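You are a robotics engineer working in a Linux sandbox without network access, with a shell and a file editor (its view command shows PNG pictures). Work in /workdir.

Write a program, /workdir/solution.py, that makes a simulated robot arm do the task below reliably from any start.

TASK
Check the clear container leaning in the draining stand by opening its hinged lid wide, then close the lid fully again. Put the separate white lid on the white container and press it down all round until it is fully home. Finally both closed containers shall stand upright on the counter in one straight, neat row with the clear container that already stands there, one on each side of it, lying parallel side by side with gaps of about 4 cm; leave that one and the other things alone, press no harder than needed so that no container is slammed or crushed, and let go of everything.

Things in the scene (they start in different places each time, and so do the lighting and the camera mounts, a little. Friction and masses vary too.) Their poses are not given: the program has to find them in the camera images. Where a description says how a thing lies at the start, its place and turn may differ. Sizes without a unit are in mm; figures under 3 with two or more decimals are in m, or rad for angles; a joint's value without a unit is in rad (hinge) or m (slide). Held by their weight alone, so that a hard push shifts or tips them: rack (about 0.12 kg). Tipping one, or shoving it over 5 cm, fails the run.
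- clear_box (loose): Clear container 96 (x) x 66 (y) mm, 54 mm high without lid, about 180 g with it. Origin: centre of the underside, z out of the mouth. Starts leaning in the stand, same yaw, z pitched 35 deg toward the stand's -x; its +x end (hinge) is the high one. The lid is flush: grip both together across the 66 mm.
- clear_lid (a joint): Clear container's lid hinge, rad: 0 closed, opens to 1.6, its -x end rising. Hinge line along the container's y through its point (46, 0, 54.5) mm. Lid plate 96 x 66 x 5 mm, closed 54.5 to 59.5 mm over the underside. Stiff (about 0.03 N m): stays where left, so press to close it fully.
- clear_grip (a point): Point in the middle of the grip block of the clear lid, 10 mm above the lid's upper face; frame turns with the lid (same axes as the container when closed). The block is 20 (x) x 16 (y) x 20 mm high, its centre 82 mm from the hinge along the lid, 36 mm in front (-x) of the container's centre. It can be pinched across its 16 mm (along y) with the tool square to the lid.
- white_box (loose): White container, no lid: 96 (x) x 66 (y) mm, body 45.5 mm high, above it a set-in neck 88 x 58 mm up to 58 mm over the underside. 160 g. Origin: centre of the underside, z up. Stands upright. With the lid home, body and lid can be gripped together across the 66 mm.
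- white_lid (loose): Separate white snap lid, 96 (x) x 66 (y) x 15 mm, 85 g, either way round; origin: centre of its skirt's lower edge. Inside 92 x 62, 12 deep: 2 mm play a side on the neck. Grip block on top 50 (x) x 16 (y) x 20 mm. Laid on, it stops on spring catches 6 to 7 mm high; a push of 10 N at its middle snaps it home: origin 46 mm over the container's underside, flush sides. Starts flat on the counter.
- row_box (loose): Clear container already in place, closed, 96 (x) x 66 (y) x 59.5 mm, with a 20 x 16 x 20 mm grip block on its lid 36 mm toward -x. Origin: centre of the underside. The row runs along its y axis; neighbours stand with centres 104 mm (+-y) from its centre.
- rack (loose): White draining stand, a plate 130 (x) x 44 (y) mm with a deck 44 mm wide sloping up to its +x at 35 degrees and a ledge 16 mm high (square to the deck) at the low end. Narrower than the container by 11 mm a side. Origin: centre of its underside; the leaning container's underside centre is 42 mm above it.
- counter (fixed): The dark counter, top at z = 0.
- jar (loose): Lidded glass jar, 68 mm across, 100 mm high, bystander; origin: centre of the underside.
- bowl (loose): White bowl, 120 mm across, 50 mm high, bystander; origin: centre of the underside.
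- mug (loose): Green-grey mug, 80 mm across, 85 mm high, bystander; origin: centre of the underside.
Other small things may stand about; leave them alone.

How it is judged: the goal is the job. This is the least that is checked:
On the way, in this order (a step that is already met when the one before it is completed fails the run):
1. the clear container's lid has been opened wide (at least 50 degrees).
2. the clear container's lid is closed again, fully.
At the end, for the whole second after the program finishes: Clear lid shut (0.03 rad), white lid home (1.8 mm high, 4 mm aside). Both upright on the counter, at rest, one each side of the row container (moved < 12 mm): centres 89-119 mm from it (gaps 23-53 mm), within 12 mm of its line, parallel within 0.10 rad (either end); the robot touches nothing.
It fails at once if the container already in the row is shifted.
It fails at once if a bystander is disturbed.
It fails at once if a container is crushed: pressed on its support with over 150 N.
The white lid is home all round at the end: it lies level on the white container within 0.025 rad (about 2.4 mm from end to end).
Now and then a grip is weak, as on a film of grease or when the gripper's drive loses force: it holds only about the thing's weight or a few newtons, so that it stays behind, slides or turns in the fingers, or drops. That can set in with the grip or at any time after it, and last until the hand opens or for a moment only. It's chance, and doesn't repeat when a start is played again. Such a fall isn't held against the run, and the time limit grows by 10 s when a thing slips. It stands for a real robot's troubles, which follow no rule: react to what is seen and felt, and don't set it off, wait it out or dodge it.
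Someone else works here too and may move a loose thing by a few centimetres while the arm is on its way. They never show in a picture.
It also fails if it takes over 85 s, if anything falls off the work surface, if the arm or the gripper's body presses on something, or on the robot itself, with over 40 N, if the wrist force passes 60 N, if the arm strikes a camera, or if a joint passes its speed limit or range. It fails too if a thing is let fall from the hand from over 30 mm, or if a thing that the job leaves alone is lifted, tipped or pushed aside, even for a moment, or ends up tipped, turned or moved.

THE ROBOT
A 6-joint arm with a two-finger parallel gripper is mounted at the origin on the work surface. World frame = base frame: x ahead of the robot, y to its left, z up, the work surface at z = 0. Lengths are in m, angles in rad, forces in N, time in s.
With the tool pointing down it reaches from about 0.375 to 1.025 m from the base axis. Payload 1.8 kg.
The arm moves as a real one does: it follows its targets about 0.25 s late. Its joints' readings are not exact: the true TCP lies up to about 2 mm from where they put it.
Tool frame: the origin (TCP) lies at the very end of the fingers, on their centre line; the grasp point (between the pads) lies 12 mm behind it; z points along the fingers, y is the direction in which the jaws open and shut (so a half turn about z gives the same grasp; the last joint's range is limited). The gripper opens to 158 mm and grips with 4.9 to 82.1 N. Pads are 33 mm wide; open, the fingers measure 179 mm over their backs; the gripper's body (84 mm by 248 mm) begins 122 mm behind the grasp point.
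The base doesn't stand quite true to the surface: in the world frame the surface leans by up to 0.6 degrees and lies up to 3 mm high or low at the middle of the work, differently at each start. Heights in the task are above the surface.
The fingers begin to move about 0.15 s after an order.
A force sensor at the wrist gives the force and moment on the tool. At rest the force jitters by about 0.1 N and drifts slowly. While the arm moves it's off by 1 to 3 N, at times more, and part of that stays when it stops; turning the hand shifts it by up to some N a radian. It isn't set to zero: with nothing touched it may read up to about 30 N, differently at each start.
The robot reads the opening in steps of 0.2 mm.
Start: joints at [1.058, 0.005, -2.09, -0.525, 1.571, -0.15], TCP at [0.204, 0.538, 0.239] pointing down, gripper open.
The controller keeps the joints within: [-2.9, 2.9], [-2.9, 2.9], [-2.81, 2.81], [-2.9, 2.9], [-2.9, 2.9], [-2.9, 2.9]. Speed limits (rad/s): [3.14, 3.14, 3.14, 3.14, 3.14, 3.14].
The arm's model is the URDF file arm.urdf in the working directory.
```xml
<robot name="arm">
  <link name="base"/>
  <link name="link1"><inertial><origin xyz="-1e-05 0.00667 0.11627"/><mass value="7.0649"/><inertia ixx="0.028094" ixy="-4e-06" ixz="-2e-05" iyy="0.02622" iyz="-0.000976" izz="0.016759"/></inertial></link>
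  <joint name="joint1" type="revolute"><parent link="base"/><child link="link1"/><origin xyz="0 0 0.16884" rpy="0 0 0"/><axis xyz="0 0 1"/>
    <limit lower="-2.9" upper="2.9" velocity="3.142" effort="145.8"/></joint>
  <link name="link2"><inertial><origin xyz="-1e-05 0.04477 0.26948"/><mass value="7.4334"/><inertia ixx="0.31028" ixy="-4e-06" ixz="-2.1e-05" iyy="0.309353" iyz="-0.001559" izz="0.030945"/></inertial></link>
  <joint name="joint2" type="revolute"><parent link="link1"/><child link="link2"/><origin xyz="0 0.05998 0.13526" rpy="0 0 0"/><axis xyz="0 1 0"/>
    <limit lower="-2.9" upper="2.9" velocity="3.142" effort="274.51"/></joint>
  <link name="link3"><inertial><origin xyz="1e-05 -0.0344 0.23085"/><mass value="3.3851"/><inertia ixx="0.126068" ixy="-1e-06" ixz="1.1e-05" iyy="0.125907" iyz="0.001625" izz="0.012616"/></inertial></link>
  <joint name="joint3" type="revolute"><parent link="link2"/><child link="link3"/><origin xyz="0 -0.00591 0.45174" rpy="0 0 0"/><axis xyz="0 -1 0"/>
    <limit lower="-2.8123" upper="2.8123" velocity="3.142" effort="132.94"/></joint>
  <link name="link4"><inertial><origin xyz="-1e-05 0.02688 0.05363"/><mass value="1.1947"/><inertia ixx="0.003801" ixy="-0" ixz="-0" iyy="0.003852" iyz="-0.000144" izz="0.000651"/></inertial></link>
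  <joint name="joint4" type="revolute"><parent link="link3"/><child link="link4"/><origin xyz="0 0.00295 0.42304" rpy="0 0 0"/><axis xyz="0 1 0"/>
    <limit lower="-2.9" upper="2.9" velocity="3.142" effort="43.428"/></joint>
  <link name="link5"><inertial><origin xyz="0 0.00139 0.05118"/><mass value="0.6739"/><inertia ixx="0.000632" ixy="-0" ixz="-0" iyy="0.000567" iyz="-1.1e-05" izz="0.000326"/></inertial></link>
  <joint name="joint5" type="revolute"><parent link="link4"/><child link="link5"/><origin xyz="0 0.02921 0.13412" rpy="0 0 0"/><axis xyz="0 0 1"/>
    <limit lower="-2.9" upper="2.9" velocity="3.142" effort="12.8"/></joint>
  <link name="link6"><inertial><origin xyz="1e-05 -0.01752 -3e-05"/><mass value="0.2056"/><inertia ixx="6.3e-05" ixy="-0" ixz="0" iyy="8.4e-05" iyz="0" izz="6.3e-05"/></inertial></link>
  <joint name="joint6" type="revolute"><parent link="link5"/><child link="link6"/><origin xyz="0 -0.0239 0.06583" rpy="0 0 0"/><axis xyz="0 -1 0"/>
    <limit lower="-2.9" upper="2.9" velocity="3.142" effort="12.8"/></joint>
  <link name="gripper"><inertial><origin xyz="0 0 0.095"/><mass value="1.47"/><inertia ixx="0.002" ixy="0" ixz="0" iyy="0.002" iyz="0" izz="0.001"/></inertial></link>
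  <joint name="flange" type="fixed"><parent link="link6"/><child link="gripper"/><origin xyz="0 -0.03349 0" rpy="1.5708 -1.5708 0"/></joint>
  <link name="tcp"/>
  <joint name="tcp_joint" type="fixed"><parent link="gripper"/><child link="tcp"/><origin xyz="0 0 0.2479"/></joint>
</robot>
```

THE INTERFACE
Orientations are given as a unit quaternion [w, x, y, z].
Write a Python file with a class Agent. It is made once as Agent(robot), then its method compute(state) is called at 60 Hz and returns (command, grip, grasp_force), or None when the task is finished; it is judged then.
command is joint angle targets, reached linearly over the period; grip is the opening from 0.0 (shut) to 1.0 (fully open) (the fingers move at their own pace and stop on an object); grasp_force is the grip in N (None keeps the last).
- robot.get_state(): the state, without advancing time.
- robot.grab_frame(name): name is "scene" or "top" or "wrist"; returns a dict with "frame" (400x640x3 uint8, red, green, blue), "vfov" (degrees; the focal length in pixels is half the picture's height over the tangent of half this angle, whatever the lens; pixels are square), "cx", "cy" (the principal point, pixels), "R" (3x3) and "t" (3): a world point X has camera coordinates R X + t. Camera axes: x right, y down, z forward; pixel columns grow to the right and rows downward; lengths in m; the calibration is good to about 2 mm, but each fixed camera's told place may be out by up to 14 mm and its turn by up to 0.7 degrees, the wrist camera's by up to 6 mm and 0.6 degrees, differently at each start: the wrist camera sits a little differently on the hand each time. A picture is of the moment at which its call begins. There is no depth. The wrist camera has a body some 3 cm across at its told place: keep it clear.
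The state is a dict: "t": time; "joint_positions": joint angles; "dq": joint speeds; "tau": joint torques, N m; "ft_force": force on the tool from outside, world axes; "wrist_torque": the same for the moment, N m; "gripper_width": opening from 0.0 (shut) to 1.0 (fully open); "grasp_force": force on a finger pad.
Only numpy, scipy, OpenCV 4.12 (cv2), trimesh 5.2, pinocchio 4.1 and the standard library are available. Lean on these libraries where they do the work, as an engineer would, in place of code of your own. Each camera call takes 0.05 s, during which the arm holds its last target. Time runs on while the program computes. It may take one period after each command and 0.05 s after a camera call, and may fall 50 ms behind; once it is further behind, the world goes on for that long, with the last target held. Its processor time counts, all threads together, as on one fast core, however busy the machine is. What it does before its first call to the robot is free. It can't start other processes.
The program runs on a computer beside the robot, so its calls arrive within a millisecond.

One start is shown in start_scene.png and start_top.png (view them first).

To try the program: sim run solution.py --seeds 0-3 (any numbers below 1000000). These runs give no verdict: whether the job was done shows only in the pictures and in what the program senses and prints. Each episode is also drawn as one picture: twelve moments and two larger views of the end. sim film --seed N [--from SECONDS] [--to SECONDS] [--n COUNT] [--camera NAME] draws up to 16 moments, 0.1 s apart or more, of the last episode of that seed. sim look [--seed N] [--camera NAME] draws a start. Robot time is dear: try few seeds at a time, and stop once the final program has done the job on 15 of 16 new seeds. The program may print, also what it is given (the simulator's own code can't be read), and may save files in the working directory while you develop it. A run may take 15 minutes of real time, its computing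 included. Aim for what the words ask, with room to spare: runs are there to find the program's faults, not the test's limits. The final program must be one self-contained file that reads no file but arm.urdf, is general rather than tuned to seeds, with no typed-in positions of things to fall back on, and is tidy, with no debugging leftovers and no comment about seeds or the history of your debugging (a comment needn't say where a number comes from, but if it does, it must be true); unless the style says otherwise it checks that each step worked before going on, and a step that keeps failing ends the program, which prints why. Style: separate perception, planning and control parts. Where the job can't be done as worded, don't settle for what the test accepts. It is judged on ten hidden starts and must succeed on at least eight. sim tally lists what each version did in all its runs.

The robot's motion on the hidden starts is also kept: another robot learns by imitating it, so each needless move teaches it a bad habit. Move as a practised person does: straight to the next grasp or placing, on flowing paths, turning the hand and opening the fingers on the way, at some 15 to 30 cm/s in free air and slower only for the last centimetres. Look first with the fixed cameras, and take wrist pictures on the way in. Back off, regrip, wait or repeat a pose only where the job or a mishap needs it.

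```bash
cd /workdir; ls -la; cat arm.urdf | head -50; sim --help; nproc; python3 --version
```

View /workdir/start_scene.png

View /workdir/start_top.png

```text
total 664
drwxr-xr-x  3 agent agent   4096 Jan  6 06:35 .
drwxr-xr-x 23 root  root    4096 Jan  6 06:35 ..
-rw-r--r--  1 agent agent   3046 Jan  1  1970 arm.urdf
drwxr-xr-x  2 agent agent   4096 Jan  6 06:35 pics
-rw-r--r--  1 agent agent 345440 Jan  1  1970 start_scene.png
-rw-r--r--  1 agent agent 312669 Jan  1  1970 start_top.png
<robot name="arm">
  <link name="base"/>
  <link name="link1"><inertial><origin xyz="-1e-05 0.00667 0.11627"/><mass value="7.0649"/><inertia ixx="0.028094" ixy="-4e-06" ixz="-2e-05" iyy="0.02622" iyz="-0.000976" izz="0.016759"/></inertial></link>
  <joint name="joint1" type="revolute"><parent link="base"/><child link="link1"/><origin xyz="0 0 0.16884" rpy="0 0 0"/><axis xyz="0 0 1"/>
    <limit lower="-2.9" upper="2.9" velocity="3.142" effort="145.8"/></joint>
  <link name="link2"><inertial><origin xyz="-1e-05 0.04477 0.26948"/><mass value="7.4334"/><inertia ixx="0.31028" ixy="-4e-06" ixz="-2.1e-05" iyy="0.309353" iyz="-0.001559" izz="0.030945"/></inertial></link>
  <joint name="joint2" type="revolute"><parent link="link1"/><child link="link2"/><origin xyz="0 0.05998 0.13526" rpy="0 0 0"/><axis xyz="0 1 0"/>
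    <limit lower="-2.9" upper="2.9" velocity="3.142" effort="274.51"/></joint>
  <link name="link3"><inertial><origin xyz="1e-05 -0.0344 0.23085"/><mass value="3.3851"/><inertia ixx="0.126068" ixy="-1e-06" ixz="1.1e-05" iyy="0.125907" iyz="0.001625" izz="0.012616"/></inertial></link>
  <joint name="joint3" type="revolute"><parent link="link2"/><child link="link3"/><origin xyz="0 -0.00591 0.45174" rpy="0 0 0"/><axis xyz="0 -1 0"/>
    <limit lower="-2.8123" upper="2.8123" velocity="3.142" effort="132.94"/></joint>
  <link name="link4"><inertial><origin xyz="-1e-05 0.02688 0.05363"/><mass value="1.1947"/><inertia ixx="0.003801" ixy="-0" ixz="-0" iyy="0.003852" iyz="-0.000144" izz="0.000651"/></inertial></link>
  <joint name="joint4" type="revolute"><parent link="link3"/><child link="link4"/><origin xyz="0 0.00295 0.42304" rpy="0 0 0"/><axis xyz="0 1 0"/>
    <limit lower="-2.9" upper="2.9" velocity="3.142" effort="43.428"/></joint>
  <link name="link5"><inertial><origin xyz="0 0.00139 0.05118"/><mass value="0.6739"/><inertia ixx="0.000632" ixy="-0" ixz="-0" iyy="0.000567" iyz="-1.1e-05" izz="0.000326"/></inertial></link>
  <joint name="joint5" type="revolute"><parent link="link4"/><child link="link5"/><origin xyz="0 0.02921 0.13412" rpy="0 0 0"/><axis xyz="0 0 1"/>
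    <limit lower="-2.9" upper="2.9" velocity="3.142" effort="12.8"/></joint>
  <link name="link6"><inertial><origin xyz="1e-05 -0.01752 -3e-05"/><mass value="0.2056"/><inertia ixx="6.3e-05" ixy="-0" ixz="0" iyy="8.4e-05" iyz="0" izz="6.3e-05"/></inertial></link>
  <joint name="joint6" type="revolute"><parent link="link5"/><child link="link6"/><origin xyz="0 -0.0239 0.06583" rpy="0 0 0"/><axis xyz="0 -1 0"/>
    <limit lower="-2.9" upper="2.9" velocity="3.142" effort="12.8"/></joint>
  <link name="gripper"><inertial><origin xyz="0 0 0.095"/><mass value="1.47"/><inertia ixx="0.002" ixy="0" ixz="0" iyy="0.002" iyz="0" izz="0.001"/></inertial></link>
  <joint name="flange" type="fixed"><parent link="link6"/><child link="gripper"/><origin xyz="0 -0.03349 0" rpy="1.5708 -1.5708 0"/></joint>
  <link name="tcp"/>
  <joint name="tcp_joint" type="fixed"><parent link="gripper"/><child link="tcp"/><origin xyz="0 0 0.2479"/></joint>
</robot>usage: sim [-h] {run,look,film,tally} ...

positional arguments:
  {run,look,film,tally}

options:
  -h, --help            show this help message and exit
4
Python 3.13.15
```

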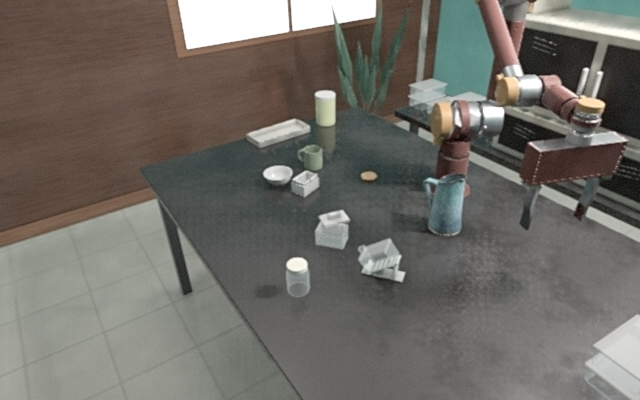

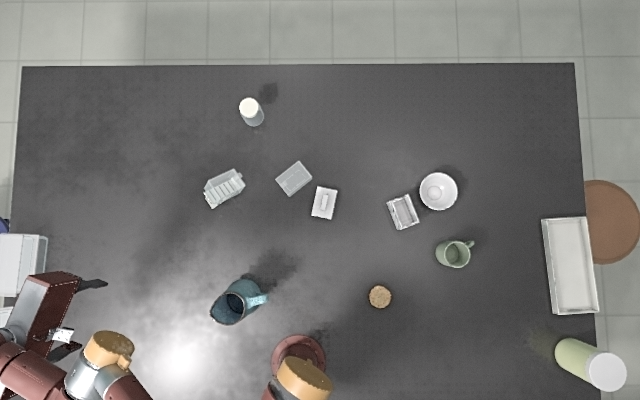

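```bash
cd /workdir; for c in run look film tally; do sim $c --help; done; ls pics; sim look --seed 1; sim look --seed 1 --camera wrist; ls pics; python3 -c "import matplotlib" ; pip list 2>/dev/null
```

```text
usage: sim run [-h] [--seeds SEEDS] [--film] program

positional arguments:
  program

options:
  -h, --help     show this help message and exit
  --seeds SEEDS
  --film
usage: sim look [-h] [--seed SEED] [--camera CAMERA]

options:
  -h, --help       show this help message and exit
  --seed SEED
  --camera CAMERA
usage: sim film [-h] [--seed SEED] [--from START] [--to STOP] [--n N]
                [--camera CAMERA]

options:
  -h, --help       show this help message and exit
  --seed SEED
  --from START
  --to STOP
  --n N
  --camera CAMERA
usage: sim tally [-h] [program]

positional arguments:
  program

options:
  -h, --help  show this help message and exit
picture: /workdir/pics/look_1.png
picture: /workdir/pics/look_2.png
look_1.png
look_2.png
Traceback (most recent call last):
  File "<string>", line 1, in <module>
    import matplotlib
ModuleNotFoundError: No module named 'matplotlib'
```

View /workdir/pics/look_1.png

View /workdir/pics/look_2.png

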